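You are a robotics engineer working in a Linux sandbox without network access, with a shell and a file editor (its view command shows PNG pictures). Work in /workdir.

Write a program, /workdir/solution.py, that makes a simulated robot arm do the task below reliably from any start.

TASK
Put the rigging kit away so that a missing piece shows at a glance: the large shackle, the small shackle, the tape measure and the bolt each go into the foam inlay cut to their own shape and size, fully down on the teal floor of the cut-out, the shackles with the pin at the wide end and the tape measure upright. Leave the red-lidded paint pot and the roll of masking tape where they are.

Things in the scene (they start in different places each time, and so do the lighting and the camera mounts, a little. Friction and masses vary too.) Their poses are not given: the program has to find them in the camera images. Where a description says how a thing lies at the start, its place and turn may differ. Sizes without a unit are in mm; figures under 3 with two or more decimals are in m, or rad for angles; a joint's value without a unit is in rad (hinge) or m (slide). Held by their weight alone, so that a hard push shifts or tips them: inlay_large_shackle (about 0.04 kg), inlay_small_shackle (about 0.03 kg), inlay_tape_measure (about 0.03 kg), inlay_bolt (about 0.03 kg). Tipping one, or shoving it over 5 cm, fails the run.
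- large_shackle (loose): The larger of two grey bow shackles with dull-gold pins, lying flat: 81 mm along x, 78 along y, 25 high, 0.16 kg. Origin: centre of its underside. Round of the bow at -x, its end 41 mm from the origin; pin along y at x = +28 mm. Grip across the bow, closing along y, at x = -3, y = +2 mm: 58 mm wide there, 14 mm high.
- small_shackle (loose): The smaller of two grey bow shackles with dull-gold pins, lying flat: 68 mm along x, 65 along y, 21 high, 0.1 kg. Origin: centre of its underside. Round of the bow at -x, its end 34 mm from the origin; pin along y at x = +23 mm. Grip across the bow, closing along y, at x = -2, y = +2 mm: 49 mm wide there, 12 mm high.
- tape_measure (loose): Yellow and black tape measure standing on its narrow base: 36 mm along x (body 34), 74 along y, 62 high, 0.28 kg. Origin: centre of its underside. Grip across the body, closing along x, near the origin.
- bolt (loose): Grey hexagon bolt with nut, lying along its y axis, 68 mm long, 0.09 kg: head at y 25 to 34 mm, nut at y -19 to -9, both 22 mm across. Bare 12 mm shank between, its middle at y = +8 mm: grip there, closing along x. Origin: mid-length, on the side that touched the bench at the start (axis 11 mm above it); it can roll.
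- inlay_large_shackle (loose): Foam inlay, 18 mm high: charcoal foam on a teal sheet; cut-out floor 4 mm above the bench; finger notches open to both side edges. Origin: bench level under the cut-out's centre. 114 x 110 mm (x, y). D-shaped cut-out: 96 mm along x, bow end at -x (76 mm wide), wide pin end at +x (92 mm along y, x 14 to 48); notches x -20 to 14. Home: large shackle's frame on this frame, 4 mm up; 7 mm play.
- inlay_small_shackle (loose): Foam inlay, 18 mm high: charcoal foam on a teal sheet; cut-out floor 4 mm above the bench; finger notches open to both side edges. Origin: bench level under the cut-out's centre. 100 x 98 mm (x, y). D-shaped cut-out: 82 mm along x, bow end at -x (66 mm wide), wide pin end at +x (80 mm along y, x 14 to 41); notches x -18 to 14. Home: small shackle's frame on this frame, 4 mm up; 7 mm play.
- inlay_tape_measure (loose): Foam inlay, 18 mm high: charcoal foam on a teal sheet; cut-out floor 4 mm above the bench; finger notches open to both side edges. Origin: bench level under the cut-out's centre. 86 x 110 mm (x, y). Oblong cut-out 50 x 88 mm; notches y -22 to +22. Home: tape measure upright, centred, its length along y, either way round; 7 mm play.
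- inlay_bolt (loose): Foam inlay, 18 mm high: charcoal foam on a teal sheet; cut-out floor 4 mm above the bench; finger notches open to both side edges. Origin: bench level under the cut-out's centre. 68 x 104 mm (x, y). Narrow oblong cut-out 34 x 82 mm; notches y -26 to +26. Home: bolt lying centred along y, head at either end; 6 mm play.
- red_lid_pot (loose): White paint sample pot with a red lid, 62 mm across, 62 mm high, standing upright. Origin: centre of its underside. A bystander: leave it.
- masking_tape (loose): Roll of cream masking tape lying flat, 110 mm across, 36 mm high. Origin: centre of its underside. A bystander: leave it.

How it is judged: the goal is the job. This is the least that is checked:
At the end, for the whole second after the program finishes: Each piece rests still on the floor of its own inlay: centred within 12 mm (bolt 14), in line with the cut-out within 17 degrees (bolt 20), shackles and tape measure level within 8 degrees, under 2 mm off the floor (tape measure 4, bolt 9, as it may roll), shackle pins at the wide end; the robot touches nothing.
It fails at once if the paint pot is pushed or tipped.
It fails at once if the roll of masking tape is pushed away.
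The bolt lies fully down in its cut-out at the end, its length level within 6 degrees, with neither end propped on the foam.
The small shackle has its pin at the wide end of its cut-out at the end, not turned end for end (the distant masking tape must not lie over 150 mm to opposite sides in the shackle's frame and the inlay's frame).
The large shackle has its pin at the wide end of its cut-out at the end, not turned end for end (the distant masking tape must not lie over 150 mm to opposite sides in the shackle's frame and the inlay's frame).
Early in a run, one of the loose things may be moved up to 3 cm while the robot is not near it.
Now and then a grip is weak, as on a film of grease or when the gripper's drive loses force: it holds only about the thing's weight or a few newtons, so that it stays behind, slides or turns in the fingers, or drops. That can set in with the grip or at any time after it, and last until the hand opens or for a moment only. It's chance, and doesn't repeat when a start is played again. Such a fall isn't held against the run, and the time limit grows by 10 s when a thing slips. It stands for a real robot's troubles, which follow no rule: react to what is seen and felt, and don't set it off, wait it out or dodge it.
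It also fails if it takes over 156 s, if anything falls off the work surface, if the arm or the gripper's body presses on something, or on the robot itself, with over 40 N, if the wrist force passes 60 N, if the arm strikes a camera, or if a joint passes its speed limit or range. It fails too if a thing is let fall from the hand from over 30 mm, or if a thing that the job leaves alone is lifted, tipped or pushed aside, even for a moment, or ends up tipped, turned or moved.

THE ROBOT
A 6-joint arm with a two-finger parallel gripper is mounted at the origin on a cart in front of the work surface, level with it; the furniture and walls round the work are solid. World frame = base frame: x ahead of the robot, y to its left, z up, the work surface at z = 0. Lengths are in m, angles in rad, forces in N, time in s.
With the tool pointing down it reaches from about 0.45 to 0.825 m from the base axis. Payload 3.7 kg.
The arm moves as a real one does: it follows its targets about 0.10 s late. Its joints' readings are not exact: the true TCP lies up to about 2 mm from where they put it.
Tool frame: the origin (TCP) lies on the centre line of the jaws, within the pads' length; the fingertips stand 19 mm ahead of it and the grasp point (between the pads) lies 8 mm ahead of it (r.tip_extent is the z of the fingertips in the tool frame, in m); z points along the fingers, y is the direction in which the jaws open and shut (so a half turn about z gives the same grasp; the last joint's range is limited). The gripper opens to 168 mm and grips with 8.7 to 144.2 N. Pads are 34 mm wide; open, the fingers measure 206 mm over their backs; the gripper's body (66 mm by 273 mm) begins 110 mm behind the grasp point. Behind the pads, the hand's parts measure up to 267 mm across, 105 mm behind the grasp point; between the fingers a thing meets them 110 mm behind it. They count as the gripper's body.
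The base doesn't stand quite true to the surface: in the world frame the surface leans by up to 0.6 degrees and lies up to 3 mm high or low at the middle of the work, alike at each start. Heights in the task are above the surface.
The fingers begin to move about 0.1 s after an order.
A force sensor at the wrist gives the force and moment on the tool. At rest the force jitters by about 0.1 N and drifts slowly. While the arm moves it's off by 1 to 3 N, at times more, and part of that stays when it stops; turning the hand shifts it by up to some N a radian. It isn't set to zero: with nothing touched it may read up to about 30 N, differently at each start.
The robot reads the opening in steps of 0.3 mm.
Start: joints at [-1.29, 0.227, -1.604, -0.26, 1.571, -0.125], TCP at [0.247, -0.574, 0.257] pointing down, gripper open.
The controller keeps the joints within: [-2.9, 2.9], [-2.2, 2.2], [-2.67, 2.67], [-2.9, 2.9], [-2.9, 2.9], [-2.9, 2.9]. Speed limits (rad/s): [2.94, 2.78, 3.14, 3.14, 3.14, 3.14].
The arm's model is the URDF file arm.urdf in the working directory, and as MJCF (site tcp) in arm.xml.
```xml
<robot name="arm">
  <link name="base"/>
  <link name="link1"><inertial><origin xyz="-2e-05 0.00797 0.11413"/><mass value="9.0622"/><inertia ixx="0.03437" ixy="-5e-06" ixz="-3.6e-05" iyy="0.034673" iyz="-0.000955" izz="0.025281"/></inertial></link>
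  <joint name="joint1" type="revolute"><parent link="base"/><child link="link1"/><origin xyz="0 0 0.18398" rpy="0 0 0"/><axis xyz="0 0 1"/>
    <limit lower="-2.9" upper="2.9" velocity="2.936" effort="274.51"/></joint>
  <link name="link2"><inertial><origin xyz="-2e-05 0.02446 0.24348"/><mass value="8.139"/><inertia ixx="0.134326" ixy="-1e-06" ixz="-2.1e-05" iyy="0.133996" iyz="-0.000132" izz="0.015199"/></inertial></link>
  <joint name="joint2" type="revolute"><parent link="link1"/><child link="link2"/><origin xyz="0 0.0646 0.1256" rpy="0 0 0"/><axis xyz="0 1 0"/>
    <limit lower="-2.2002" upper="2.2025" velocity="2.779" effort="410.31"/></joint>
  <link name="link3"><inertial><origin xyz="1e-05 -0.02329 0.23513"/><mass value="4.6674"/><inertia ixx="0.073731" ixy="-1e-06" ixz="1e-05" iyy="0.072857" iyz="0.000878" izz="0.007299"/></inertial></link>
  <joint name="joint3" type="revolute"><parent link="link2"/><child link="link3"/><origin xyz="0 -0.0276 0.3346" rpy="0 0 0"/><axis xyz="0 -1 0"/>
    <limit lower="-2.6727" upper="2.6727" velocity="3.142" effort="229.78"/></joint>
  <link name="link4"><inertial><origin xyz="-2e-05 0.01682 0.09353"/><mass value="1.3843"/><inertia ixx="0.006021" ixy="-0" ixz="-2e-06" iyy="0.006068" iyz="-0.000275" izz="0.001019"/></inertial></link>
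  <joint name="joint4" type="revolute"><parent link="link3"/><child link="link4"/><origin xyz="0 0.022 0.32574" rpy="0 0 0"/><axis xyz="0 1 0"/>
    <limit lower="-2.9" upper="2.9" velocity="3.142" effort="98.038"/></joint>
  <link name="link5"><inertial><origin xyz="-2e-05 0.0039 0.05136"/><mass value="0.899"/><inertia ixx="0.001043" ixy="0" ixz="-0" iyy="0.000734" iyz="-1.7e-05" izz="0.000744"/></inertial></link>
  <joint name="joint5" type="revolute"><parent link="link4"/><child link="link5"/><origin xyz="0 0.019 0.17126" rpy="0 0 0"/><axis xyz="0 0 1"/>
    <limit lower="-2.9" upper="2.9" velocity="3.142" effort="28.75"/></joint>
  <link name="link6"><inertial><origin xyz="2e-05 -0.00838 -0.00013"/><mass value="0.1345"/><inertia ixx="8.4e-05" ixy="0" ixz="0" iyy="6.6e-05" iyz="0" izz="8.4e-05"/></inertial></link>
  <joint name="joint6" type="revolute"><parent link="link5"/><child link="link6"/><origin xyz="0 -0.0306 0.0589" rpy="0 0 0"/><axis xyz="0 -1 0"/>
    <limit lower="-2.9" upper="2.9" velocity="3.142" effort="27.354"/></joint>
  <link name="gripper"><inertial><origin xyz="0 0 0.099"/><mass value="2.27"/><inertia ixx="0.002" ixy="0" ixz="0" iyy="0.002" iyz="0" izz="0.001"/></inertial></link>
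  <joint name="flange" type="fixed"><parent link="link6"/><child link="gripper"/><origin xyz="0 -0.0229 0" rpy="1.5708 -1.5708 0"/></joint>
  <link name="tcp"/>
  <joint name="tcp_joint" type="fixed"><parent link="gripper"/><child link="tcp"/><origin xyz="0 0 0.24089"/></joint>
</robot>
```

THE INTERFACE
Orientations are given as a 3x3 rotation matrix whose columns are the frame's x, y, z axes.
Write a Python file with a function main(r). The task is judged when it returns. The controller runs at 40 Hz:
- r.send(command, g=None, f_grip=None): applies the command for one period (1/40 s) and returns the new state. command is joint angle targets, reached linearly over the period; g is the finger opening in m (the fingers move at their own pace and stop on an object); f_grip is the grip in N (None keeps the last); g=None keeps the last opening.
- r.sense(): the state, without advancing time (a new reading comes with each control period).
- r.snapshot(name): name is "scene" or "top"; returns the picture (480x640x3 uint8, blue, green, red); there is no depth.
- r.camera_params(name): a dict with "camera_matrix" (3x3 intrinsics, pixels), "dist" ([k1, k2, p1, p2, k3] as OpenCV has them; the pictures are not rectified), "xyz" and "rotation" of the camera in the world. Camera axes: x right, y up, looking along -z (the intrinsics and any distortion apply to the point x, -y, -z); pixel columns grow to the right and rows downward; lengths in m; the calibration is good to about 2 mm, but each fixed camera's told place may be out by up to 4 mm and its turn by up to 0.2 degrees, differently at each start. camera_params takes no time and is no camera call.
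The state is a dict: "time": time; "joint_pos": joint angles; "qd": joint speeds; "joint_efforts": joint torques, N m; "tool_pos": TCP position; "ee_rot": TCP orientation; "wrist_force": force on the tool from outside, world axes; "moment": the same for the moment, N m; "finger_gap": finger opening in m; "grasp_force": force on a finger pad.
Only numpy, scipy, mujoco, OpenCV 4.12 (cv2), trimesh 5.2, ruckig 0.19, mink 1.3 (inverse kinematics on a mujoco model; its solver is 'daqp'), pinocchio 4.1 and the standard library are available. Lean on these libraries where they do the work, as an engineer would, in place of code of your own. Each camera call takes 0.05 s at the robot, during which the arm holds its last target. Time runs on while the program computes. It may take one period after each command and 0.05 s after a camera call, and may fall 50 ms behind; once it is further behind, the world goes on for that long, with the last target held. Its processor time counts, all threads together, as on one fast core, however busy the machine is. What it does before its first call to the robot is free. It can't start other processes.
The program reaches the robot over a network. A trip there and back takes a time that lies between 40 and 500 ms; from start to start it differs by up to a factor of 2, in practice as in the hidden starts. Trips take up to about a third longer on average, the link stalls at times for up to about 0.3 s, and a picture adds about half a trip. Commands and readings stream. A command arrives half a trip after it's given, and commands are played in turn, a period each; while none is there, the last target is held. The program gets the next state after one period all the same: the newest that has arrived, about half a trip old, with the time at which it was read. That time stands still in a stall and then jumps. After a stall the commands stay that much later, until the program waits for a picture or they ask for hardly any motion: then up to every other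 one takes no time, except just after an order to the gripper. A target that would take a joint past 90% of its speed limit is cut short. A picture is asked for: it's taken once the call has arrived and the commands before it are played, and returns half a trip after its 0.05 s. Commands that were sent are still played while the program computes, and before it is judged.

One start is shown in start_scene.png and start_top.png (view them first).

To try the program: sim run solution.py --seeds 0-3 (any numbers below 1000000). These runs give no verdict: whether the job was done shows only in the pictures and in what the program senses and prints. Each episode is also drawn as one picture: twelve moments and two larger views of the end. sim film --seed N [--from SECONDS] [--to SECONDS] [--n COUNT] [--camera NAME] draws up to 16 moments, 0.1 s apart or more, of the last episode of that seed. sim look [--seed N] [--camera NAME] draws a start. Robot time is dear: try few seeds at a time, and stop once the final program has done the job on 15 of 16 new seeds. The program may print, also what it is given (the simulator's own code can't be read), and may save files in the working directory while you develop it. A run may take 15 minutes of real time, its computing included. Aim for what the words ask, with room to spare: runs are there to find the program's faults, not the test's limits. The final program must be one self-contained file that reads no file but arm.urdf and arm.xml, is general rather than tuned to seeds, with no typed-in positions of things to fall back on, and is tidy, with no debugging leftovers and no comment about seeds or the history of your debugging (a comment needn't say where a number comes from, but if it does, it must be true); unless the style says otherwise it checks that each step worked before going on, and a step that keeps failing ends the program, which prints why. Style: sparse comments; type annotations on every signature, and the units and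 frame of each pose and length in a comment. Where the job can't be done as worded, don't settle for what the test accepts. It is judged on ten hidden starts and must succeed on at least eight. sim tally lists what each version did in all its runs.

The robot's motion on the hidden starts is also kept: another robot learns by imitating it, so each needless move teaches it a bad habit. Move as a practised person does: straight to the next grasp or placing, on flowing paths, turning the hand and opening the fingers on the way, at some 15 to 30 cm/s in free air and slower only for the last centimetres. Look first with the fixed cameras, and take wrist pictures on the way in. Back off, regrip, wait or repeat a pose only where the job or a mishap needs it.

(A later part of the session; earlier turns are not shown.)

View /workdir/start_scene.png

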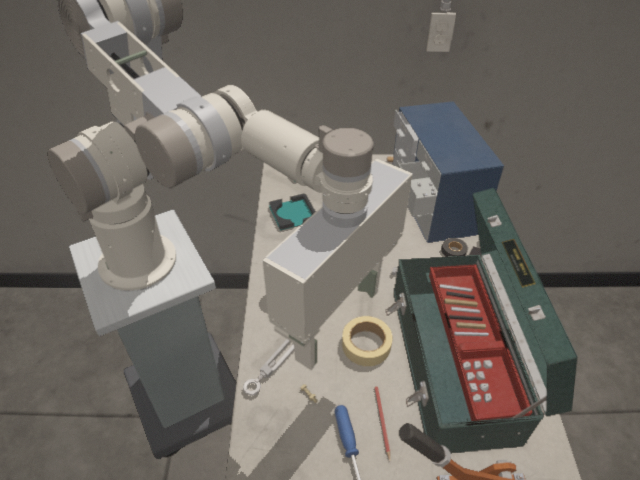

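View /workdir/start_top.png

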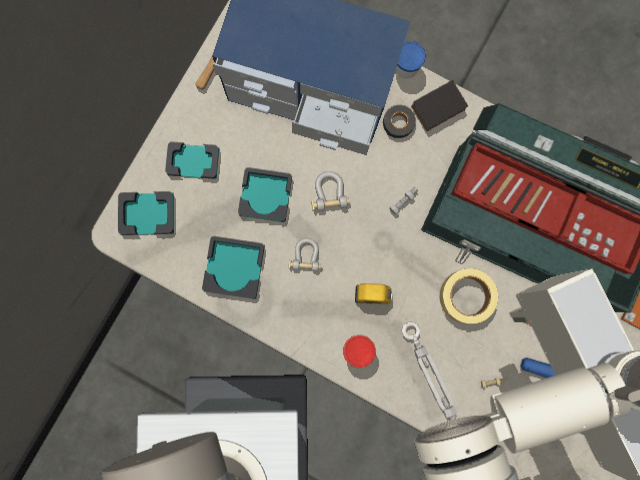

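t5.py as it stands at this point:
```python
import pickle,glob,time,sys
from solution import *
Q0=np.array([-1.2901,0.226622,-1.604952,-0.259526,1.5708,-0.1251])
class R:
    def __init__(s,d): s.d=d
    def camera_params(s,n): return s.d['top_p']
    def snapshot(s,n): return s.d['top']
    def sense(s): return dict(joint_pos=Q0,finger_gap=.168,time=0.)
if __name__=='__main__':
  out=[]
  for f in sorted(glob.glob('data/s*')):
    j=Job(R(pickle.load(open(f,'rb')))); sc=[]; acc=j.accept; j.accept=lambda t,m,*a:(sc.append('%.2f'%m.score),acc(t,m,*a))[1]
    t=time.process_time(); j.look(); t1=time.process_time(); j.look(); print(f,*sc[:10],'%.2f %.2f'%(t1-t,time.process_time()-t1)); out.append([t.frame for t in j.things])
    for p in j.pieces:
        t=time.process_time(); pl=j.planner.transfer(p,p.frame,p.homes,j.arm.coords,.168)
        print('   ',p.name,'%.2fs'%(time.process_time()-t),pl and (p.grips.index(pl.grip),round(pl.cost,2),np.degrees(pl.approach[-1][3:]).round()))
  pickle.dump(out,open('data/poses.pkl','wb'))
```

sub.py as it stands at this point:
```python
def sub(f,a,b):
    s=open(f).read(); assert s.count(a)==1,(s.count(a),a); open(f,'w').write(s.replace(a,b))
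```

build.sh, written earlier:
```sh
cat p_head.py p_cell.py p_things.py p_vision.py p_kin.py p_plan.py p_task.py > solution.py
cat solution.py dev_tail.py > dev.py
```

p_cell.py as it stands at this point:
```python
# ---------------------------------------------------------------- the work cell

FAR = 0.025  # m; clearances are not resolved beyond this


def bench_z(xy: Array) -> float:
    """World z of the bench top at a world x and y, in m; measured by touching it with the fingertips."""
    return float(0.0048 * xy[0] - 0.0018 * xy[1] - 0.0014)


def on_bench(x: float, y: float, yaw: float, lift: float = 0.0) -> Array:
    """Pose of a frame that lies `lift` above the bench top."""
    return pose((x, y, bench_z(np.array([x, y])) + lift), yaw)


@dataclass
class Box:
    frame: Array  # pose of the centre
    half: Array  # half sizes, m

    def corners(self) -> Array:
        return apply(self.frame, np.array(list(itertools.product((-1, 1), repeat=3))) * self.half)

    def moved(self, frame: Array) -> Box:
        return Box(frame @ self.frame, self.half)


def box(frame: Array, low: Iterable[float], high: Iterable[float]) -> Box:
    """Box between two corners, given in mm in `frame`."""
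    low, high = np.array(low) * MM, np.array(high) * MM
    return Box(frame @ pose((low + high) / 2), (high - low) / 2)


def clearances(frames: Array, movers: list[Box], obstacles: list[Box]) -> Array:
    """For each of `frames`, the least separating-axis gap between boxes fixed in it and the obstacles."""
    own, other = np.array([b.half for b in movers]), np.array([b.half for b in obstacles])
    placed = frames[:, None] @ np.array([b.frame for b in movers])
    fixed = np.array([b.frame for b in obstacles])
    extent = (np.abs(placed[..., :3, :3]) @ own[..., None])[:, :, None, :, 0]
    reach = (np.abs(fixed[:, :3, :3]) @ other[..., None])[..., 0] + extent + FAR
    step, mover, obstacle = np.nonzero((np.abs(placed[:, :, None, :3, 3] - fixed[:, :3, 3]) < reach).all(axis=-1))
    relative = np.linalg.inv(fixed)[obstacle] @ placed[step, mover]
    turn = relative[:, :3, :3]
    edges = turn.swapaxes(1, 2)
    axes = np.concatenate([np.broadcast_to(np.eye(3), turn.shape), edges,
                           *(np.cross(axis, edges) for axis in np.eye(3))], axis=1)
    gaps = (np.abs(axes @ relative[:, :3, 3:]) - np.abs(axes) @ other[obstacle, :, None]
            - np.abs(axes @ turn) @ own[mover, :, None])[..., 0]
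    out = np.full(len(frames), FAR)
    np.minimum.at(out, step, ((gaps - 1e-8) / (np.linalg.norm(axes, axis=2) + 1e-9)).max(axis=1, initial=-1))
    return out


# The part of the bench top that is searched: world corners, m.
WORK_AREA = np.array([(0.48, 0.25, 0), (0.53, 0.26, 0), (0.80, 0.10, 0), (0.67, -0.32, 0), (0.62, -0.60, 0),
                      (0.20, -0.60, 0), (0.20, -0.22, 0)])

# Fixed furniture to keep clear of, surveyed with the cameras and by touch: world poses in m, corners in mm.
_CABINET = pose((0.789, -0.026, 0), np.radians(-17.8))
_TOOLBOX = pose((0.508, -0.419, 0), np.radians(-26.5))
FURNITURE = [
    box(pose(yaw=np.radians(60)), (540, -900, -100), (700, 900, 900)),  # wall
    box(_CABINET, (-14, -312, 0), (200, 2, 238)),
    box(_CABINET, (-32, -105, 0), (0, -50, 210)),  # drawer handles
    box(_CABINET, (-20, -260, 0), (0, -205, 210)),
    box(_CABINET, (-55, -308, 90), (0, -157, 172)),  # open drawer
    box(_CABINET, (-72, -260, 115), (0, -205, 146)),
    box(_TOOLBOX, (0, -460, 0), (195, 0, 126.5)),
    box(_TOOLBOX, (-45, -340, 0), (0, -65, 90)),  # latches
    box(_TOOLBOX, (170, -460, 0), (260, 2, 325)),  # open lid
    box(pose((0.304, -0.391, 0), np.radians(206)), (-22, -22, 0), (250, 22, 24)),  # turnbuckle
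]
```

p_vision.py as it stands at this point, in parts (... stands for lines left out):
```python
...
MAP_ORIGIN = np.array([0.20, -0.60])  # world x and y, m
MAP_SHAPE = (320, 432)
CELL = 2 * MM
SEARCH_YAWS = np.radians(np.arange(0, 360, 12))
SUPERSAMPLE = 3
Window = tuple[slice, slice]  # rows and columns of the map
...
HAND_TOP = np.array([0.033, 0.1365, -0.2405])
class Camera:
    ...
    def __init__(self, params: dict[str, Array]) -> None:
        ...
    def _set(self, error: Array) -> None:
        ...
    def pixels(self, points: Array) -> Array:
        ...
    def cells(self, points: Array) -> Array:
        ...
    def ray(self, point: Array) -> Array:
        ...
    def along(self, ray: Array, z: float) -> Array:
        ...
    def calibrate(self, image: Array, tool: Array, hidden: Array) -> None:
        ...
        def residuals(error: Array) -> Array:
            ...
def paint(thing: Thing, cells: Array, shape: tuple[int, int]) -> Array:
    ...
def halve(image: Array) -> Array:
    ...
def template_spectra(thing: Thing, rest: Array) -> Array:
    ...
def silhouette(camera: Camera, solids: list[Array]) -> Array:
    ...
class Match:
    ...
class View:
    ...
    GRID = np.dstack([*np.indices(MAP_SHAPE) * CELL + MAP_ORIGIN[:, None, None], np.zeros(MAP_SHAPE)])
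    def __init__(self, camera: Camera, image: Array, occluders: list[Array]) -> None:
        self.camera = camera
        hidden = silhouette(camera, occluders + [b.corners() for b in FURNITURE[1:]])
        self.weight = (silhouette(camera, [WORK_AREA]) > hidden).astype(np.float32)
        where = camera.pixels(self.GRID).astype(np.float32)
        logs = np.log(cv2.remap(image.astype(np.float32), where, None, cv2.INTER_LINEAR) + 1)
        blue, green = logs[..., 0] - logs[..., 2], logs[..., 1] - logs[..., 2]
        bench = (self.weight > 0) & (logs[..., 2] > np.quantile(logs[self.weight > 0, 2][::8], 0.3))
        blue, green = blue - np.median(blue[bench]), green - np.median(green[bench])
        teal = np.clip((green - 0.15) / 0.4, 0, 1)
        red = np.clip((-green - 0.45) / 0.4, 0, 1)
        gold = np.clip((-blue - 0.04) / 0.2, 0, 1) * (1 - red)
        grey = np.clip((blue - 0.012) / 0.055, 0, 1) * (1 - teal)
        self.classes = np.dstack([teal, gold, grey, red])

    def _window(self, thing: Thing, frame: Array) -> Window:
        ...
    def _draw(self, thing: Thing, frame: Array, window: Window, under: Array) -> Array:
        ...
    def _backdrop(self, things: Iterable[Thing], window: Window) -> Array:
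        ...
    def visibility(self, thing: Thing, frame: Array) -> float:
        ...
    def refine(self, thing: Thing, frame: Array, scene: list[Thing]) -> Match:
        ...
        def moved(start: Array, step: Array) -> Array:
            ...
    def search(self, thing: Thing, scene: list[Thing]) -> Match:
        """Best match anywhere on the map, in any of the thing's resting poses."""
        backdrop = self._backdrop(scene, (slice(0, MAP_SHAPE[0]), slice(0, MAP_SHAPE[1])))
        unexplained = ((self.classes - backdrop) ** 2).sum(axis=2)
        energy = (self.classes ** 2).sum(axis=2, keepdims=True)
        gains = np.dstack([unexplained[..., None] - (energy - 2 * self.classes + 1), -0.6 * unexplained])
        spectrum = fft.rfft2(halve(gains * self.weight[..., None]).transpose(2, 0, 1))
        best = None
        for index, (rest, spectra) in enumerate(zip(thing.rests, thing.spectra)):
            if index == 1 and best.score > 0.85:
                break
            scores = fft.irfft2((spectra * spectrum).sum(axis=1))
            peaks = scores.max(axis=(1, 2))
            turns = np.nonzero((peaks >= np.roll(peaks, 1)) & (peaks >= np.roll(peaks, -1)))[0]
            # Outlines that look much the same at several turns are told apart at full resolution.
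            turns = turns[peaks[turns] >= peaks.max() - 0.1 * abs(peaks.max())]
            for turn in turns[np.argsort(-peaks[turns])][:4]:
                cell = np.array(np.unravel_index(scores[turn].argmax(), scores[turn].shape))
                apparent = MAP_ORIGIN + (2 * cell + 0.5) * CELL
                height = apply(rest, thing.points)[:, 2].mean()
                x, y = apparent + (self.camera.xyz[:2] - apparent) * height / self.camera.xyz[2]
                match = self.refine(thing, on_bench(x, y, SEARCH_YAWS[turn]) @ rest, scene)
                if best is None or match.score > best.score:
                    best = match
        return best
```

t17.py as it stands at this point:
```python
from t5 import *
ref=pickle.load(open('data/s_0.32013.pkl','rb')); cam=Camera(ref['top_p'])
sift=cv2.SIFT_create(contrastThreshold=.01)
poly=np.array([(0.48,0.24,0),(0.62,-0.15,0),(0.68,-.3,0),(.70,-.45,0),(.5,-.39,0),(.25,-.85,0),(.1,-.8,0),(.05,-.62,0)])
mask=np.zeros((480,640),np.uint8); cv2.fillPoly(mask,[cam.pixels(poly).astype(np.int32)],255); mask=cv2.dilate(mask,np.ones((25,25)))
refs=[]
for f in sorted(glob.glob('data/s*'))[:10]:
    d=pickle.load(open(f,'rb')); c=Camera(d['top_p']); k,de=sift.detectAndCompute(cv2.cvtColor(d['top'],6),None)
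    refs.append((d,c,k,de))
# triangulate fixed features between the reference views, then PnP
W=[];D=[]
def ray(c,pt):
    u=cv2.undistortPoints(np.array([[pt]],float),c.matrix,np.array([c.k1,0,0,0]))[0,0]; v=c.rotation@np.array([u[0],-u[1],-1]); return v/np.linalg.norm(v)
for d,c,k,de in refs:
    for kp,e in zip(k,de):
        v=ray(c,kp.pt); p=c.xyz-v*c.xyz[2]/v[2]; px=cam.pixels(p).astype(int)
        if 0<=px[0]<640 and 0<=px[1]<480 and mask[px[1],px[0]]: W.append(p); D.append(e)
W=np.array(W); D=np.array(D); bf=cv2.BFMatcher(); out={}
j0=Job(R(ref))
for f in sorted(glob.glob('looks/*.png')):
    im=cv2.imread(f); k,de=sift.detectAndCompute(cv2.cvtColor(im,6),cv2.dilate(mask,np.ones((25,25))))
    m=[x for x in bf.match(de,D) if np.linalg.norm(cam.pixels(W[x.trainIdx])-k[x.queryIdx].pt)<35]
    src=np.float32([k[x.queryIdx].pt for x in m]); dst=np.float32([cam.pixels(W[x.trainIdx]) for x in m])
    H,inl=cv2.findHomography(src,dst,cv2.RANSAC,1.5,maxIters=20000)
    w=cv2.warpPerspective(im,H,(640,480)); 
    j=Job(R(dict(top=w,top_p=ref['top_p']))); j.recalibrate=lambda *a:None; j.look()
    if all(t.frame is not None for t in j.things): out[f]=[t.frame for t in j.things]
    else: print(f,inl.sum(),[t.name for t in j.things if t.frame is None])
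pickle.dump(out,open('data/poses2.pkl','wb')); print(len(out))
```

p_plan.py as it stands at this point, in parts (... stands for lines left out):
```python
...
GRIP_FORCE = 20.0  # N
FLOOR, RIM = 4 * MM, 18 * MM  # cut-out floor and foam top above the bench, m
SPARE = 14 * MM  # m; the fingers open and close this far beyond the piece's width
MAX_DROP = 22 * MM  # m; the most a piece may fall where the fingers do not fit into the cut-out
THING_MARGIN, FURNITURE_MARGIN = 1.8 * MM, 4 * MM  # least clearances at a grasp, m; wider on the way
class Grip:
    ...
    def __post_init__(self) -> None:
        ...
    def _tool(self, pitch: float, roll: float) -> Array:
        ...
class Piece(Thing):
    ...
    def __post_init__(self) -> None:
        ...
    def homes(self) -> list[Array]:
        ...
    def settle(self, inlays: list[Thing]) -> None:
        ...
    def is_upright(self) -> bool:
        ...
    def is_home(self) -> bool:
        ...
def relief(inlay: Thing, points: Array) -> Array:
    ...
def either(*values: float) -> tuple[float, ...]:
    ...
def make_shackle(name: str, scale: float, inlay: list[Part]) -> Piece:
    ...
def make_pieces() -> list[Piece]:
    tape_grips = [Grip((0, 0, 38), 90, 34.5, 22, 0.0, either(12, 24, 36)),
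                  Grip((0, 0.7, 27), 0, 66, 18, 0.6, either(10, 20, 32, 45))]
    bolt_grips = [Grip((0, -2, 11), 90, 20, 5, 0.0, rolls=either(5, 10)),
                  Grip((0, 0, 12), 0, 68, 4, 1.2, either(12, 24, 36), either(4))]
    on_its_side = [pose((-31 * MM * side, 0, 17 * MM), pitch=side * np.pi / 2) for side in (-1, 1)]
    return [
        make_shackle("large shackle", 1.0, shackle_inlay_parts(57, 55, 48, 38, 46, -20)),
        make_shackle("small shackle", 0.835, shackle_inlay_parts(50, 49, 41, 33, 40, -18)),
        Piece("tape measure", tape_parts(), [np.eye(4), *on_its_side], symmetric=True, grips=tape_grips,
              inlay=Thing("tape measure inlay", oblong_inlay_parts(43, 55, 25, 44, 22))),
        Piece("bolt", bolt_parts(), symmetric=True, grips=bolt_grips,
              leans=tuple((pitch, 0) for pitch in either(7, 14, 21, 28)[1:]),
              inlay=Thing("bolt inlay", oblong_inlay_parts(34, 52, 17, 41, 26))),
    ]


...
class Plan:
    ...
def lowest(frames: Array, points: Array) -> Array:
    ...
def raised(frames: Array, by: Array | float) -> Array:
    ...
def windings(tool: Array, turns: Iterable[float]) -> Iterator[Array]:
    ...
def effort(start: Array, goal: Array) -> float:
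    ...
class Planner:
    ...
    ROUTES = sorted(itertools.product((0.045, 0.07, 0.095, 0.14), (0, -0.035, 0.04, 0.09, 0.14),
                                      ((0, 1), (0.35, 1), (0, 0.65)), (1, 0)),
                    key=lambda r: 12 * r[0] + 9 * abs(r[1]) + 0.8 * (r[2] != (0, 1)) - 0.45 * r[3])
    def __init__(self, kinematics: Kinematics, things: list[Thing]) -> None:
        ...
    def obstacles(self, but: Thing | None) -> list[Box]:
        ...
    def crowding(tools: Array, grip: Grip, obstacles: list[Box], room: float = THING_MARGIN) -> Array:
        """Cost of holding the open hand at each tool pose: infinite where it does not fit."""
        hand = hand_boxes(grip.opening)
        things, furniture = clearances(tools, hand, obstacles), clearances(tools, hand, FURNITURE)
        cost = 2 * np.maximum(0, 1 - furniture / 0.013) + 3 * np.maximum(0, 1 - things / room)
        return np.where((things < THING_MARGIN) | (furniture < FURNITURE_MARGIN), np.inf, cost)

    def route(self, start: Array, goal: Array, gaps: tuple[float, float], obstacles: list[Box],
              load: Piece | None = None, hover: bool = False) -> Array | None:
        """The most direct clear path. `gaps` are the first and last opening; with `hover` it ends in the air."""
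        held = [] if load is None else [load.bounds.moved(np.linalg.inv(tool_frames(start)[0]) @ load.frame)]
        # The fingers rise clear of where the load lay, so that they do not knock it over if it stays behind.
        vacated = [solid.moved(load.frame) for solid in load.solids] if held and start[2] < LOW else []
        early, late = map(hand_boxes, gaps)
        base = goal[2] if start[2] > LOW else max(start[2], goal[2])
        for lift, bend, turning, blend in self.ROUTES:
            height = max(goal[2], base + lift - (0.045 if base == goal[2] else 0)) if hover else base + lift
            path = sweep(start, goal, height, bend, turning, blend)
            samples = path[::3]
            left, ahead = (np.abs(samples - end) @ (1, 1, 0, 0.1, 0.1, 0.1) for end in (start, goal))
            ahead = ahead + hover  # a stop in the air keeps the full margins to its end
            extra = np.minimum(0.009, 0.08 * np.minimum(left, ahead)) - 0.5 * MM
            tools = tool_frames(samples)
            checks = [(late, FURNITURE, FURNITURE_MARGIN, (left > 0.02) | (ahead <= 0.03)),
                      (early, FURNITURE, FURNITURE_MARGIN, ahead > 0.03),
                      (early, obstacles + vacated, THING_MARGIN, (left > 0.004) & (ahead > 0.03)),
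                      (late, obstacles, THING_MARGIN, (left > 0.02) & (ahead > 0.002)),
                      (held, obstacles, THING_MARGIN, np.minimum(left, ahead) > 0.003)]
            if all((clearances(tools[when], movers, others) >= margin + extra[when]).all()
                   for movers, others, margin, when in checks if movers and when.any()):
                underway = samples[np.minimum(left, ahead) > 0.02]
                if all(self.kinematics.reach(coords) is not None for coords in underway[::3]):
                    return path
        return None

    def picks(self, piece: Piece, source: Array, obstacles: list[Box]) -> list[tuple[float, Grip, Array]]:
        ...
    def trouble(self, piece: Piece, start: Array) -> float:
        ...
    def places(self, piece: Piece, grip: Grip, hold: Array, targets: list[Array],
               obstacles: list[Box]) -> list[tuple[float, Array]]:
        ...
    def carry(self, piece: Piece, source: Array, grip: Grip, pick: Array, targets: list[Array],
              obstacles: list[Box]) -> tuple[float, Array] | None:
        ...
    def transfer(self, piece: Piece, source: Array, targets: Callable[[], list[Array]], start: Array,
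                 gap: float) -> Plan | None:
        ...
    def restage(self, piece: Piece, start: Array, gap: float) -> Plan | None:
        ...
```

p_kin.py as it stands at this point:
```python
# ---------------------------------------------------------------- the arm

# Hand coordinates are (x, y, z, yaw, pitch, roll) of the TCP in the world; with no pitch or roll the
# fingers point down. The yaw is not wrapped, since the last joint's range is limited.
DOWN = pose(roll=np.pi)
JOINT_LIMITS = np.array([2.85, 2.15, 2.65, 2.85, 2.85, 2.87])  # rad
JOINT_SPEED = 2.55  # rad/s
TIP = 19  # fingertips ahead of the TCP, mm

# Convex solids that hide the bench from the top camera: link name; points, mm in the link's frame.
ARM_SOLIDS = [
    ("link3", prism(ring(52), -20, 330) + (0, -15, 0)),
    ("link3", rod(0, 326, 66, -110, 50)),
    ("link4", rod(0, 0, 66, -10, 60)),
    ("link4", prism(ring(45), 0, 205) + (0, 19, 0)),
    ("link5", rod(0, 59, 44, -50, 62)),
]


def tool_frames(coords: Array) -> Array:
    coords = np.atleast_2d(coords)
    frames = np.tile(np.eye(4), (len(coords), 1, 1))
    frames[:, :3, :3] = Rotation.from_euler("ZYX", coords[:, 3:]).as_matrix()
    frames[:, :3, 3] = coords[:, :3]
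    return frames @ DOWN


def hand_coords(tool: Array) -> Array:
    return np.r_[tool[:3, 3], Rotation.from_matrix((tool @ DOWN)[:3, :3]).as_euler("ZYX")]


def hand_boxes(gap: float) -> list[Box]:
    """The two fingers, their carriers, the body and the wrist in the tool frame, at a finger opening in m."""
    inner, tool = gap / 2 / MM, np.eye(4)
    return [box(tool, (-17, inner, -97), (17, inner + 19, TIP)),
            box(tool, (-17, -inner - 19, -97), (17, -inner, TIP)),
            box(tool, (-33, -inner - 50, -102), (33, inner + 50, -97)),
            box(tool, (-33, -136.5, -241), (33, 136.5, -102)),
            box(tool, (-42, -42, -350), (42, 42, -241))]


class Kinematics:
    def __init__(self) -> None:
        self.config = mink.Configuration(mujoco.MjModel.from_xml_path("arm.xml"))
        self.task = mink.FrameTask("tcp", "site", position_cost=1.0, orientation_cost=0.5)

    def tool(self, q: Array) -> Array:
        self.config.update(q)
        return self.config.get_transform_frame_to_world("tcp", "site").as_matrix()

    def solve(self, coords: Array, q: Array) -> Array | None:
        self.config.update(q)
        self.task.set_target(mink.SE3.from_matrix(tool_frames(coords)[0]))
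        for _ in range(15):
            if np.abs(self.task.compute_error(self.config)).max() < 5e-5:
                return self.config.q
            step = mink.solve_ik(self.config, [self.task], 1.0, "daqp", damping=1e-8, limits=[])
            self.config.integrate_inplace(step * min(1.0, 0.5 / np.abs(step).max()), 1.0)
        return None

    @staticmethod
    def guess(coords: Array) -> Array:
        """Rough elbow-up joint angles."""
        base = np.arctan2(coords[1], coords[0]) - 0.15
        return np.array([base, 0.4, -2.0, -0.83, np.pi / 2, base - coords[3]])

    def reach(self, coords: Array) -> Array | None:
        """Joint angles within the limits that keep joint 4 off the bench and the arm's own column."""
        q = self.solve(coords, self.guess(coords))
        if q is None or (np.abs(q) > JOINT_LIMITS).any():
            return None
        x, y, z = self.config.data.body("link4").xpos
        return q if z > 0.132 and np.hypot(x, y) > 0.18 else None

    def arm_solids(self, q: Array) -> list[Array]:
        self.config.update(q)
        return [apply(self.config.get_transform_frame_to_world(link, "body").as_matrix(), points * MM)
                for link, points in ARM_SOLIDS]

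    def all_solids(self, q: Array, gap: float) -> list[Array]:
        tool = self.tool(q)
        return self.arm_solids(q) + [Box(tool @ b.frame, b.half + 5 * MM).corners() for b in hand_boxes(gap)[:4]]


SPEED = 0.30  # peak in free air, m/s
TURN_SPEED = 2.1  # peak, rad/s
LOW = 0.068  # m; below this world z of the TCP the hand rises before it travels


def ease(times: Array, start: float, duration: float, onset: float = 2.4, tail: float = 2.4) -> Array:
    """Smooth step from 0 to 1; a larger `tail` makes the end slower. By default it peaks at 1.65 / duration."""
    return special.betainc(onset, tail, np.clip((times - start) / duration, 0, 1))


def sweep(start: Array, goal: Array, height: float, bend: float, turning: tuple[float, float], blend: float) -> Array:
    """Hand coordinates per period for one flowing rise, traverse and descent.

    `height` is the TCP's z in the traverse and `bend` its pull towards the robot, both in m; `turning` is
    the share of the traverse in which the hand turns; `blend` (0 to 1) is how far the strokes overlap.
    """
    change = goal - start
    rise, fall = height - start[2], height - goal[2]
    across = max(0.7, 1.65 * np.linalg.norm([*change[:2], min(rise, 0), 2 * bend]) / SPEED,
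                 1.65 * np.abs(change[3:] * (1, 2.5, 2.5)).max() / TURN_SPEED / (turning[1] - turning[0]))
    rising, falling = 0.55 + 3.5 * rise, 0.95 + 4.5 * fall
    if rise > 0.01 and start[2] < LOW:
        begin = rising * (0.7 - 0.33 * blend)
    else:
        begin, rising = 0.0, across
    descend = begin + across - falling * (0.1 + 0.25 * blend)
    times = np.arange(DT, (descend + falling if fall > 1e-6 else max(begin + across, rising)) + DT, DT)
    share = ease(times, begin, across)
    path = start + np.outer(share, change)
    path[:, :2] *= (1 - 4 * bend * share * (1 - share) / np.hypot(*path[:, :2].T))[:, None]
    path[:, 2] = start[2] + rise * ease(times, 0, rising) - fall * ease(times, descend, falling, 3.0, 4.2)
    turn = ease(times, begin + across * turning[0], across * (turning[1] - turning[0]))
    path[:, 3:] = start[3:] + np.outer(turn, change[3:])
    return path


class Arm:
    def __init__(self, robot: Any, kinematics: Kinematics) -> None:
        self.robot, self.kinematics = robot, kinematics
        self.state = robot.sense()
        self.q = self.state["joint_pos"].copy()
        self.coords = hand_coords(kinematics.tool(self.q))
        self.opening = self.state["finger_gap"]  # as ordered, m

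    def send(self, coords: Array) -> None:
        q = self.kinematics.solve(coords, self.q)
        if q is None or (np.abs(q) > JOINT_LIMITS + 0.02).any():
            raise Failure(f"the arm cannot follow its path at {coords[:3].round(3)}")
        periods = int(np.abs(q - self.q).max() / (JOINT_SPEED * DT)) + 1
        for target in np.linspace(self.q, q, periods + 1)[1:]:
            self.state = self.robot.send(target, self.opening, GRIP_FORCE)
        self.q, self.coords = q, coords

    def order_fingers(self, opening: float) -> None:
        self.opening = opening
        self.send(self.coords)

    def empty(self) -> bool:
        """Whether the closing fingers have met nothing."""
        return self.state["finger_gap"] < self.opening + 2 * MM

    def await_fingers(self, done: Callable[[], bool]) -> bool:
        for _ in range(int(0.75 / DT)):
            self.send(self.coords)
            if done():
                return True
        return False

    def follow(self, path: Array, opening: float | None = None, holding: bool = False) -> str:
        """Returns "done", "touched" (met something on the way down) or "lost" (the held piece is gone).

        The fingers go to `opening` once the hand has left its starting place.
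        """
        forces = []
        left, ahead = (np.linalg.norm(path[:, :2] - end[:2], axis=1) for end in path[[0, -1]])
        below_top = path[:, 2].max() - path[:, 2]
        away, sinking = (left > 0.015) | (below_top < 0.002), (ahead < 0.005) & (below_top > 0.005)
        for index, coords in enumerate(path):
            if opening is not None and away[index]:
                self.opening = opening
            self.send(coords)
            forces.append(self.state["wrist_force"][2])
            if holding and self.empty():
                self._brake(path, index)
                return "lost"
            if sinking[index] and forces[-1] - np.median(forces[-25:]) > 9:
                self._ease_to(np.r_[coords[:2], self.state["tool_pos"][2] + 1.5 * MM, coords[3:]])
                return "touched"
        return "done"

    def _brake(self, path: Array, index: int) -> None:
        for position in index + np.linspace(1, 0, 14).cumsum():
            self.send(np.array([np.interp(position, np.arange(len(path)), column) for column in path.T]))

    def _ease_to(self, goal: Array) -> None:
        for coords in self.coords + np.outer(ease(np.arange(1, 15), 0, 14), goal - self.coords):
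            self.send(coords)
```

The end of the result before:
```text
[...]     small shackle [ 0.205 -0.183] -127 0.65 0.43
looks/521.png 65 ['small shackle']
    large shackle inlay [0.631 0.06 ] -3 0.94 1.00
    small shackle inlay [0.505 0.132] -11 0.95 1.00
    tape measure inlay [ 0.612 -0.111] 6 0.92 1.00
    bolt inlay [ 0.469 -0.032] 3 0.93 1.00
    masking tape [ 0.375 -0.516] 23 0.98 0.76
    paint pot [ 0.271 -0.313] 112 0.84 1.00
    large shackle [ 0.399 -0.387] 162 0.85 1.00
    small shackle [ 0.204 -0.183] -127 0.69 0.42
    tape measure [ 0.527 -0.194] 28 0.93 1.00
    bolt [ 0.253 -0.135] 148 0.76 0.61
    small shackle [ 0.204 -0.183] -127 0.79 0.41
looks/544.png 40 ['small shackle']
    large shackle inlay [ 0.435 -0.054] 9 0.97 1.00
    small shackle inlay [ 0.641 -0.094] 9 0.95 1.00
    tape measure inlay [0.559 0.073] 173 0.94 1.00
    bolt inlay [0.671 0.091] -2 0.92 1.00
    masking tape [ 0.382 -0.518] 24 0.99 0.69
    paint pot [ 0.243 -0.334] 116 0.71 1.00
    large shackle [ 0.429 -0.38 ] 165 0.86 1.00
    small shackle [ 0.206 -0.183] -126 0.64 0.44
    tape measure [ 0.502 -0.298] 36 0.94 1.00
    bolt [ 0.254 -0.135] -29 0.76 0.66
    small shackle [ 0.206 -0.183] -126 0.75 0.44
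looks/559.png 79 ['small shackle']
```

```bash
cd /workdir && cat > t20.py <<'E'
from t5 import *
ref=pickle.load(open('data/s_0.32013.pkl','rb')); j=Job(R(ref)); rows=[]
for s in (519,521,544,559):
    w=cv2.imread(f'data/w{s}.png'); v=View(j.camera,w,j.kinematics.all_solids(Q0,.168))
    m=cv2.remap(w,j.camera.pixels(v.GRID).astype(np.float32),None,1)
    c=(v.classes@np.array([[200,200,0],[0,200,255],[255,255,255],[0,0,255]])).clip(0,255)*(.35+.65*v.weight[...,None])
    rows.append(np.vstack([m[::-1,::-1],c[::-1,::-1].astype(np.uint8)]))
cv2.imwrite('pics/a.png',np.hstack(rows))
E
python t20.py
```

View /workdir/pics/a.png

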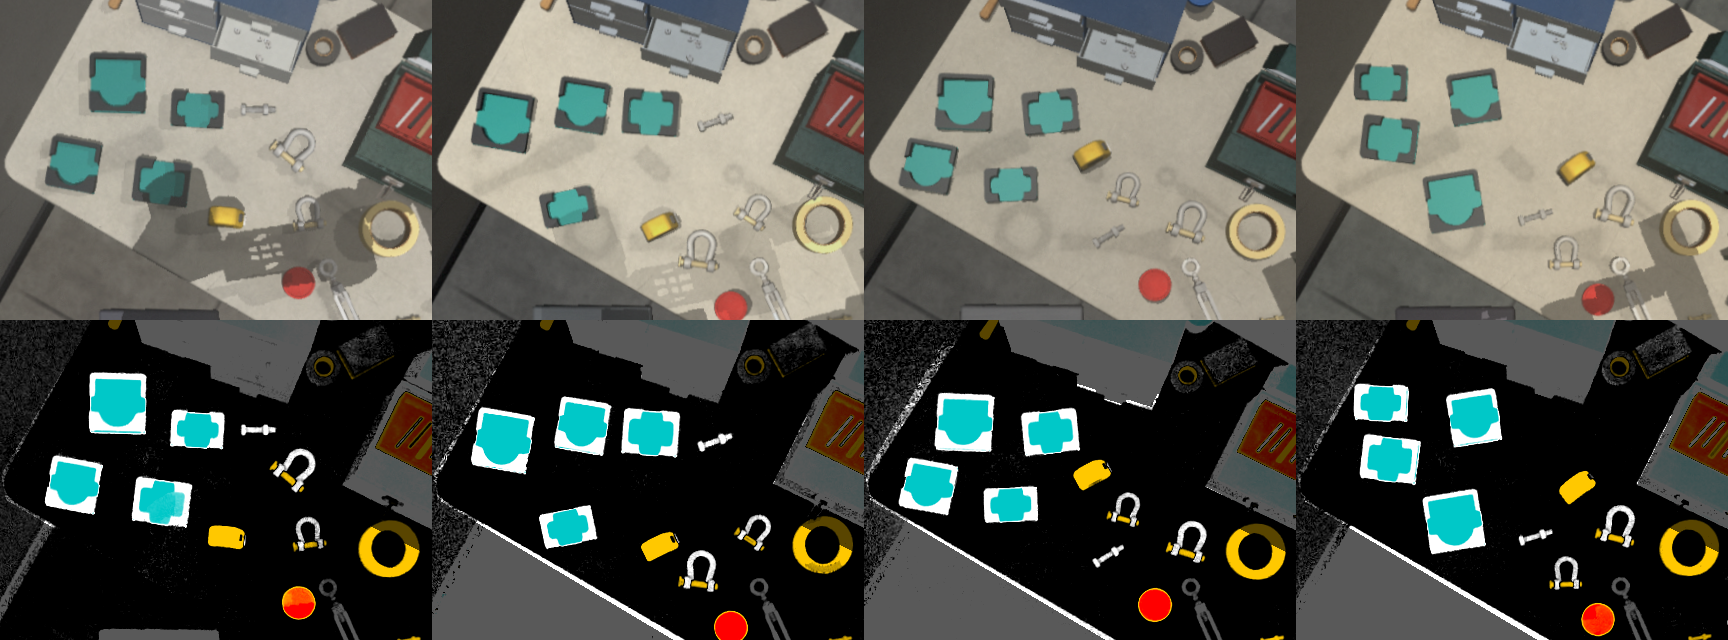

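```bash
cd /workdir && export OMP_NUM_THREADS=1; python - <<'E'
from sub import sub
sub('p_cell.py',"""[(0.48, 0.25, 0), (0.53, 0.26, 0), (0.80, 0.10, 0), (0.67, -0.32, 0), (0.62, -0.60, 0),
                      (0.20, -0.60, 0), (0.20, -0.22, 0)]""","""[(0.49, 0.23, 0), (0.54, 0.245, 0), (0.80, 0.095, 0), (0.69, -0.32, 0), (0.62, -0.60, 0),
                      (0.20, -0.60, 0), (0.20, -0.255, 0)]""")
sub('p_vision.py',"red = np.clip((-green - 0.45) / 0.4, 0, 1)","red = np.clip((-green - 0.35) / 0.25, 0, 1)")
sub('p_vision.py',"""        unexplained = ((self.classes - backdrop) ** 2).sum(axis=2)
        energy = (self.classes ** 2).sum(axis=2, keepdims=True)
        gains = np.dstack([unexplained[..., None] - (energy - 2 * self.classes + 1), -0.6 * unexplained])
""","""        # How much the squared misfit falls if a cell is mostly covered by each class; nothing should lie round it.
        miss = self.classes - backdrop
        change = 1 - 2 * backdrop + (backdrop ** 2).sum(axis=2, keepdims=True)
        gains = 2 * (miss - (miss * backdrop).sum(axis=2, keepdims=True)) - 0.65 * change
        gains = np.dstack([gains, -0.6 * (miss ** 2).sum(axis=2)])
""")
E
sh build.sh; cp data/poses2.pkl data/poses2_old.pkl
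sed -i 's#j.recalibrate=lambda \*a:None; j.look()#j.recalibrate=lambda *a:None; sc=[]; acc=j.accept; j.accept=lambda t,m,*a:(sc.append(m.score),acc(t,m,*a))[1]; j.look(); SC.append(sc[:10])#; s#^j0=.*#SC=[]#' t17.py; echo "print(np.min(SC,0).round(2),np.median(SC,0).round(2))
O=pickle.load(open('data/poses2_old.pkl','rb'))
for k in O:
    d=[shift(a,b) for a,b in zip(O[k],out[k])]
    if max(d)>.002: print(k,np.round(d,3))" >> t17.py; python t17.py; python t5.py | grep data
```

```text
100
[0.86 0.83 0.87 0.87 0.9  0.87 0.85 0.81 0.86 0.82] [0.94 0.93 0.93 0.92 0.99 0.91 0.93 0.91 0.92 0.94]
looks/593.png [0.    0.    0.    0.    0.    0.001 0.    0.    0.    0.14 ]
data/s0_975.pkl 0.94 0.94 0.91 0.92 0.99 0.93 0.95 0.93 0.93 0.92 0.35 0.06
data/s1_972.pkl 0.92 0.94 0.93 0.94 0.99 0.93 0.92 0.93 0.93 0.94 0.35 0.06
data/s_0.30180.pkl 0.89 0.88 0.94 0.88 0.99 0.93 0.94 0.91 0.94 0.92 0.33 0.05
data/s_0.30753.pkl 0.93 0.88 0.94 0.94 0.99 0.92 0.93 0.90 0.94 0.94 0.32 0.06
data/s_0.31014.pkl 0.95 0.93 0.93 0.89 0.98 0.92 0.92 0.91 0.92 0.95 0.35 0.06
data/s_0.31091.pkl 0.91 0.95 0.94 0.89 0.99 0.94 0.94 0.93 0.91 0.92 0.32 0.05
data/s_0.31118.pkl 0.93 0.90 0.89 0.93 0.98 0.93 0.93 0.93 0.93 0.94 0.34 0.05
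data/s_0.31331.pkl 0.94 0.93 0.91 0.92 0.99 0.93 0.95 0.90 0.92 0.95 0.32 0.06
data/s_0.31625.pkl 0.93 0.95 0.92 0.93 0.99 0.93 0.94 0.90 0.90 0.92 0.34 0.05
data/s_0.31682.pkl 0.95 0.92 0.94 0.92 0.99 0.92 0.90 0.88 0.94 0.93 0.36 0.06
data/s_0.31985.pkl 0.96 0.94 0.95 0.93 0.98 0.92 0.92 0.91 0.92 0.93 0.35 0.06
data/s_0.32013.pkl 0.93 0.94 0.93 0.91 0.98 0.94 0.93 0.91 0.94 0.95 0.33 0.05
data/s_0.32363.pkl 0.94 0.95 0.92 0.94 0.99 0.92 0.93 0.91 0.94 0.89 0.32 0.06
data/s_0.33506.pkl 0.96 0.94 0.95 0.94 0.99 0.93 0.90 0.88 0.92 0.91 0.32 0.05
data/s_0.33563.pkl 0.93 0.96 0.94 0.93 0.99 0.93 0.92 0.90 0.93 0.91 0.37 0.06
data/s_0.33751.pkl 0.94 0.95 0.93 0.89 0.98 0.93 0.89 0.93 0.93 0.92 0.32 0.05
data/s_0.33756.pkl 0.95 0.90 0.91 0.93 0.98 0.93 0.93 0.90 0.91 0.93 0.37 0.05
data/s_0.34428.pkl 0.96 0.94 0.95 0.93 0.98 0.92 0.89 0.92 0.92 0.94 0.33 0.07
```

```bash
cd /workdir && export OMP_NUM_THREADS=1; python - <<'E'
from sub import sub
sub('p_plan.py',"""                  Grip((0, 0, 12), 0, 68, 4, 1.2, either(12, 24, 36), either(4))]""","""                  Grip((0, 0, 12), 0, 68, 4, 1.2, either(12, 24, 36), either(4)),
                  Grip((0, -14, 10.2), 90, 20, 3.5, 0.9, either(10, 20, 30, 40), either(5, 10))]""")
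E
sh build.sh; cat > t21.py <<'E'
from t5 import *
j=Job(R(pickle.load(open(sorted(glob.glob('data/s*'))[0],'rb')))); j.planner.room=.006
for k,x,y,a in [(3,.613,-.316,-12),(3,.607,-.272,35),(3,.622,-.233,38),(3,.628,-.209,31),(3,.629,-.318,-13),(3,.607,-.268,43),(3,.638,-.315,24),(3,.622,-.375,34),(3,.642,-.294,14),(1,.616,-.297,166)]:
    for t in j.things: t.frame=None
    p=j.pieces[k]; p.frame=on_bench(x,y,np.radians(a)); j.bystanders[0].frame=on_bench(.38,-.52,0); obs=j.planner.obstacles(p); print(x,y,a)
    for c,g,t in j.planner.picks(p,p.frame,obs)[:6]:
        T=t[None]; H=hand_boxes(g.opening); ax=t.copy()
        print('   %.1f g%d'%(c,p.grips.index(g)),np.degrees(hand_coords(t)[3:]).round(),[j.kinematics.reach(w) is not None for w in windings(t,(0,np.pi))],
          'up',[round(1e3*clearances(raised(T,h),H,FURNITURE)[0]) for h in (0,.015,.03,.045,.07)],'axis',[round(1e3*clearances(T@pose((0,0,-h)),H,FURNITURE)[0]) for h in (.015,.03,.045,.07)],
          [j.planner.route(np.array([.5,0,.04,w[3],0,0]),w,(.08,g.opening),j.planner.obstacles(None)) is not None for w in windings(t,(0,np.pi))])
E
python t21.py
```

```text
0.613 -0.316 -12
   1.5 g2 [ 78. -20.  -0.] [True, True] up [24, 24, 24, 20, 12] axis [25, 24, 19, 10] [False, False]
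   2.3 g2 [ 78. -10.  -0.] [True, True] up [6, 6, 6, 6, 6] axis [9, 11, 14, 18] [False, False]
   3.5 g2 [ 78. -20.  -5.] [True, True] up [20, 20, 17, 12, 4] axis [25, 25, 24, 16] [False, False]
   4.0 g2 [ 78. -20.   5.] [True, True] up [10, 10, 10, 10, 3] axis [12, 12, 12, 12] [False, False]
   5.5 g2 [ 78. -20. -10.] [True, True] up [25, 22, 17, 12, 6] axis [25, 25, 19, 13] [False, False]
   6.8 g2 [ 78. -20.  10.] [True, True] up [4, 6, 6, 6, 3] axis [4, 4, 4, 4] [False, False]
0.607 -0.272 35
   1.9 g1 [ 35. -24.  -0.] [True, True] up [22, 15, 9, 3, -7] axis [22, 22, 22, 22] [False, False]
   2.9 g1 [ 35. -36.  -0.] [True, True] up [9, 17, 13, 4, -9] axis [9, 9, 9, 25] [False, False]
   3.7 g1 [ 35. -24.  -4.] [True, True] up [12, 6, 0, -6, -15] axis [12, 12, 12, 14] [False, False]
   3.7 g1 [ 35. -24.   4.] [True, True] up [12, 6, 0, -6, -16] axis [12, 12, 12, 12] [False, False]
   3.9 g1 [ 35. -36.  -4.] [True, True] up [18, 17, 8, -1, -11] axis [18, 18, 18, 25] [False, False]
   4.6 g1 [ 35. -36.   4.] [True, True] up [8, 17, 8, -1, -14] axis [8, 8, 8, 20] [False, False]
0.622 -0.233 38
   2.2 g2 [128.  40.  -0.] [False, False] up [12, 12, 11, 2, -12] axis [19, 25, 25, 25] [True, True]
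   3.5 g1 [ 38. -36.  -0.] [True, True] up [5, -1, -6, -12, -21] axis [5, 5, 5, 5] [False, False]
   4.1 g2 [128.  40.  -5.] [False, False] up [16, 16, 10, 1, -13] axis [25, 25, 25, 25] [True, True]
   5.0 g1 [ 38. -36.  -4.] [True, True] up [6, -1, -7, -14, -21] axis [6, 6, 6, 6] [False, False]
   5.3 g2 [128.  40.   5.] [True, True] up [5, 5, 5, -2, -15] axis [7, 12, 19, 22] [False, False]
   6.1 g2 [128.  40. -10.] [False, False] up [25, 20, 11, 1, -12] axis [25, 25, 25, 25] [True, True]
0.628 -0.209 31
   4.7 g2 [121.  40.  -5.] [False, False] up [9, 9, 9, 1, -13] axis [17, 25, 25, 25] [True, True]
   6.1 g2 [121.  40. -10.] [False, False] up [24, 20, 11, 2, -12] axis [25, 25, 25, 25] [True, True]
0.629 -0.318 -13
   1.5 g2 [ 77. -20.  -0.] [True, True] up [14, 14, 14, 14, 9] axis [14, 15, 19, 10] [False, False]
   2.4 g2 [ 77. -10.  -0.] [True, True] up [5, 5, 5, 5, 5] axis [8, 11, 13, 17] [False, False]
   3.5 g2 [ 77. -20.  -5.] [True, True] up [14, 14, 14, 9, 2] axis [15, 17, 18, 16] [False, False]
   4.8 g2 [ 77. -20.   5.] [True, True] up [5, 10, 10, 9, 1] axis [5, 5, 5, 5] [False, False]
   5.5 g2 [ 77. -20. -10.] [True, True] up [15, 15, 15, 9, 4] axis [18, 20, 20, 14] [False, False]
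   6.8 g2 [ 77. -20.  10.] [True, True] up [5, 5, 5, 5, 1] axis [5, 5, 5, 5] [False, False]
0.607 -0.268 43
   1.9 g1 [ 43. -24.  -0.] [True, True] up [13, 7, 1, -5, -15] axis [13, 13, 13, 13] [False, False]
   2.3 g1 [ 43. -36.  -0.] [True, True] up [20, 14, 5, -4, -18] axis [20, 20, 20, 23] [False, False]
   3.3 g2 [133.  40.  -0.] [False] up [5, 5, 5, 6, -5] axis [15, 25, 25, 25] [True]
   3.9 g1 [ 43. -36.   4.] [True, True] up [18, 9, 0, -8, -21] axis [18, 18, 18, 18] [False, False]
   3.9 g1 [ 43. -36.  -4.] [True, True] up [18, 9, 0, -8, -19] axis [18, 18, 18, 21] [False, False]
   4.1 g2 [133.  40.  -5.] [False] up [14, 14, 14, 4, -4] axis [23, 25, 25, 25] [True]
0.638 -0.315 24
   3.5 g1 [ 24. -24.  -4.] [True, True] up [13, 14, 14, 14, 6] axis [13, 24, 25, 25] [False, False]
0.622 -0.375 34
0.642 -0.294 14
   2.1 g1 [ 14. -24.  -0.] [True, True] up [12, 12, 12, 11, 1] axis [13, 13, 25, 25] [False, False]
   5.1 g1 [ 14. -36.  -4.] [True, True] up [5, 11, 11, 11, -2] axis [5, 5, 15, 25] [False, False]
0.616 -0.297 166
   1.7 g1 [158.  32.  -0.] [True] up [16, 15, 7, 1, -13] axis [17, 17, 23, 23] [False]
   2.0 g3 [166.  10.  -0.] [True, True] up [8, 10, 23, 25, 25] axis [10, 25, 25, 25] [False, True]
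   2.2 g2 [174.  20.  -0.] [True, True] up [7, 8, 8, 3, -2] axis [7, 15, 18, 18] [False, True]
   2.3 g9 [-143.   28.   -0.] [True, True] up [7, 7, 7, 7, 0] axis [14, 21, 24, 25] [False, False]
   2.3 g3 [166.  20.  -0.] [True, True] up [8, 8, 22, 25, 25] axis [9, 24, 25, 25] [False, True]
   2.3 g0 [166.  32.  -0.] [True, True] up [7, 7, 8, 5, -7] axis [7, 7, 20, 25] [False, True]
```

```bash
cd /workdir && export OMP_NUM_THREADS=1; python - <<'E'
from sub import sub
sub('p_kin.py','''def sweep(start: Array, goal: Array, height: float, bend: float, turning: tuple[float, float], blend: float) -> Array:''',
'''def sweep(start: Array, goal: Array, slants: Array, height: float, bend: float, turning: tuple[float, float],
          blend: float) -> Array:''')
sub('p_kin.py','''    `height` is the TCP's z in the traverse and `bend` its pull towards the robot, both in m; `turning` is
    the share of the traverse in which the hand turns; `blend` (0 to 1) is how far the strokes overlap.
''','''    `slants` are the world x and y per unit of z of the rise and of the descent; `height` is the TCP's z in
    the traverse and `bend` its pull towards the robot, both in m; `turning` is the share of the traverse in
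    which the hand turns; `blend` (0 to 1) is how far the strokes overlap.
''')
sub('p_kin.py','''    turn = ease(times, begin + across * turning[0]''','''    path[:, :2] += np.c_[(path[:, 2] - start[2]) * (1 - share), (path[:, 2] - goal[2]) * share] @ slants
    turn = ease(times, begin + across * turning[0]''')
sub('p_plan.py','''    def route(self''','''    @staticmethod
    def slant(coords: Array, hand: list[Box]) -> Array:
        """World x and y per unit of z in which to leave a pose: along the fingers if furniture is overhead."""
        tool, heights = tool_frames(coords)[0], np.linspace(0.015, 0.075, 5)
        options = [np.array([0, 0, 1.0]), tool[:3, 2] / tool[2, 2]]
        upright, along = (clearances(np.array([pose(height * way) @ tool for height in heights]), hand, FURNITURE).min()
                          for way in options)
        return options[int(coords[2] < LOW and upright < min(0.012, along))][:2]

    def route(self''')
sub('p_plan.py','''        base = goal[2] if start''','''        slants = np.array([self.slant(start, early), self.slant(goal, late)])
        base = goal[2] if start''')
sub('p_plan.py','sweep(start, goal, height,','sweep(start, goal, slants, height,')
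sub('p_plan.py','''                      (early, obstacles + vacated, THING_MARGIN, (left > 0.004) & (ahead > 0.03)),
''','''                      (early, obstacles, THING_MARGIN, (left > 0.004) & (ahead > 0.03)),
                      (early, vacated, THING_MARGIN, (left > 0.004 + backed) & (ahead > 0.03)),
''')
sub('p_plan.py','''            tools = tool_frames(samples)
''','''            tools, backed = tool_frames(samples), np.abs(slants[0]).sum() * (samples[:, 2] - start[2])
''')
sub('p_plan.py',"if movers and when.any())","if movers and others and when.any())")
E
sh build.sh; python t21.py | cut -c1-150
```

```text
0.613 -0.316 -12
   1.5 g2 [ 78. -20.  -0.] [True, True] up [24, 24, 24, 20, 12] axis [25, 24, 19, 10] [False, False]
   2.3 g2 [ 78. -10.  -0.] [True, True] up [6, 6, 6, 6, 6] axis [9, 11, 14, 18] [True, True]
   3.5 g2 [ 78. -20.  -5.] [True, True] up [20, 20, 17, 12, 4] axis [25, 25, 24, 16] [True, True]
   4.0 g2 [ 78. -20.   5.] [True, True] up [10, 10, 10, 10, 3] axis [12, 12, 12, 12] [True, True]
   5.5 g2 [ 78. -20. -10.] [True, True] up [25, 22, 17, 12, 6] axis [25, 25, 19, 13] [True, True]
   6.8 g2 [ 78. -20.  10.] [True, True] up [4, 6, 6, 6, 3] axis [4, 4, 4, 4] [False, False]
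0.607 -0.272 35
   1.9 g1 [ 35. -24.  -0.] [True, True] up [22, 15, 9, 3, -7] axis [22, 22, 22, 22] [True, True]
   2.9 g1 [ 35. -36.  -0.] [True, True] up [9, 17, 13, 4, -9] axis [9, 9, 9, 25] [True, True]
   3.7 g1 [ 35. -24.  -4.] [True, True] up [12, 6, 0, -6, -15] axis [12, 12, 12, 14] [True, True]
   3.7 g1 [ 35. -24.   4.] [True, True] up [12, 6, 0, -6, -16] axis [12, 12, 12, 12] [True, True]
   3.9 g1 [ 35. -36.  -4.] [True, True] up [18, 17, 8, -1, -11] axis [18, 18, 18, 25] [True, True]
   4.6 g1 [ 35. -36.   4.] [True, True] up [8, 17, 8, -1, -14] axis [8, 8, 8, 20] [True, True]
0.622 -0.233 38
   2.2 g2 [128.  40.  -0.] [False, False] up [12, 12, 11, 2, -12] axis [19, 25, 25, 25] [True, True]
   3.5 g1 [ 38. -36.  -0.] [True, True] up [5, -1, -6, -12, -21] axis [5, 5, 5, 5] [False, False]
   4.1 g2 [128.  40.  -5.] [False, False] up [16, 16, 10, 1, -13] axis [25, 25, 25, 25] [True, True]
   5.0 g1 [ 38. -36.  -4.] [True, True] up [6, -1, -7, -14, -21] axis [6, 6, 6, 6] [False, False]
   5.3 g2 [128.  40.   5.] [True, True] up [5, 5, 5, -2, -15] axis [7, 12, 19, 22] [True, True]
   6.1 g2 [128.  40. -10.] [False, False] up [25, 20, 11, 1, -12] axis [25, 25, 25, 25] [True, True]
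0.628 -0.209 31
   4.7 g2 [121.  40.  -5.] [False, False] up [9, 9, 9, 1, -13] axis [17, 25, 25, 25] [True, True]
   6.1 g2 [121.  40. -10.] [False, False] up [24, 20, 11, 2, -12] axis [25, 25, 25, 25] [True, True]
0.629 -0.318 -13
   1.5 g2 [ 77. -20.  -0.] [True, True] up [14, 14, 14, 14, 9] axis [14, 15, 19, 10] [False, False]
   2.4 g2 [ 77. -10.  -0.] [True, True] up [5, 5, 5, 5, 5] axis [8, 11, 13, 17] [True, True]
   3.5 g2 [ 77. -20.  -5.] [True, True] up [14, 14, 14, 9, 2] axis [15, 17, 18, 16] [True, True]
   4.8 g2 [ 77. -20.   5.] [True, True] up [5, 10, 10, 9, 1] axis [5, 5, 5, 5] [False, False]
   5.5 g2 [ 77. -20. -10.] [True, True] up [15, 15, 15, 9, 4] axis [18, 20, 20, 14] [True, True]
   6.8 g2 [ 77. -20.  10.] [True, True] up [5, 5, 5, 5, 1] axis [5, 5, 5, 5] [False, False]
0.607 -0.268 43
   1.9 g1 [ 43. -24.  -0.] [True, True] up [13, 7, 1, -5, -15] axis [13, 13, 13, 13] [True, True]
   2.3 g1 [ 43. -36.  -0.] [True, True] up [20, 14, 5, -4, -18] axis [20, 20, 20, 23] [True, True]
   3.3 g2 [133.  40.  -0.] [False] up [5, 5, 5, 6, -5] axis [15, 25, 25, 25] [True]
   3.9 g1 [ 43. -36.   4.] [True, True] up [18, 9, 0, -8, -21] axis [18, 18, 18, 18] [True, True]
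   3.9 g1 [ 43. -36.  -4.] [True, True] up [18, 9, 0, -8, -19] axis [18, 18, 18, 21] [True, True]
   4.1 g2 [133.  40.  -5.] [False] up [14, 14, 14, 4, -4] axis [23, 25, 25, 25] [True]
0.638 -0.315 24
   3.5 g1 [ 24. -24.  -4.] [True, True] up [13, 14, 14, 14, 6] axis [13, 24, 25, 25] [True, True]
0.622 -0.375 34
0.642 -0.294 14
   2.1 g1 [ 14. -24.  -0.] [True, True] up [12, 12, 12, 11, 1] axis [13, 13, 25, 25] [True, True]
   5.1 g1 [ 14. -36.  -4.] [True, True] up [5, 11, 11, 11, -2] axis [5, 5, 15, 25] [True, True]
0.616 -0.297 166
   1.7 g1 [158.  32.  -0.] [True] up [16, 15, 7, 1, -13] axis [17, 17, 23, 23] [True]
   2.0 g3 [166.  10.  -0.] [True, True] up [8, 10, 23, 25, 25] axis [10, 25, 25, 25] [False, True]
   2.2 g2 [174.  20.  -0.] [True, True] up [7, 8, 8, 3, -2] axis [7, 15, 18, 18] [False, True]
   2.3 g9 [-143.   28.   -0.] [True, True] up [7, 7, 7, 7, 0] axis [14, 21, 24, 25] [False, False]
   2.3 g3 [166.  20.  -0.] [True, True] up [8, 8, 22, 25, 25] axis [9, 24, 25, 25] [False, True]
   2.3 g0 [166.  32.  -0.] [True, True] up [7, 7, 8, 5, -7] axis [7, 7, 20, 25] [False, True]
```

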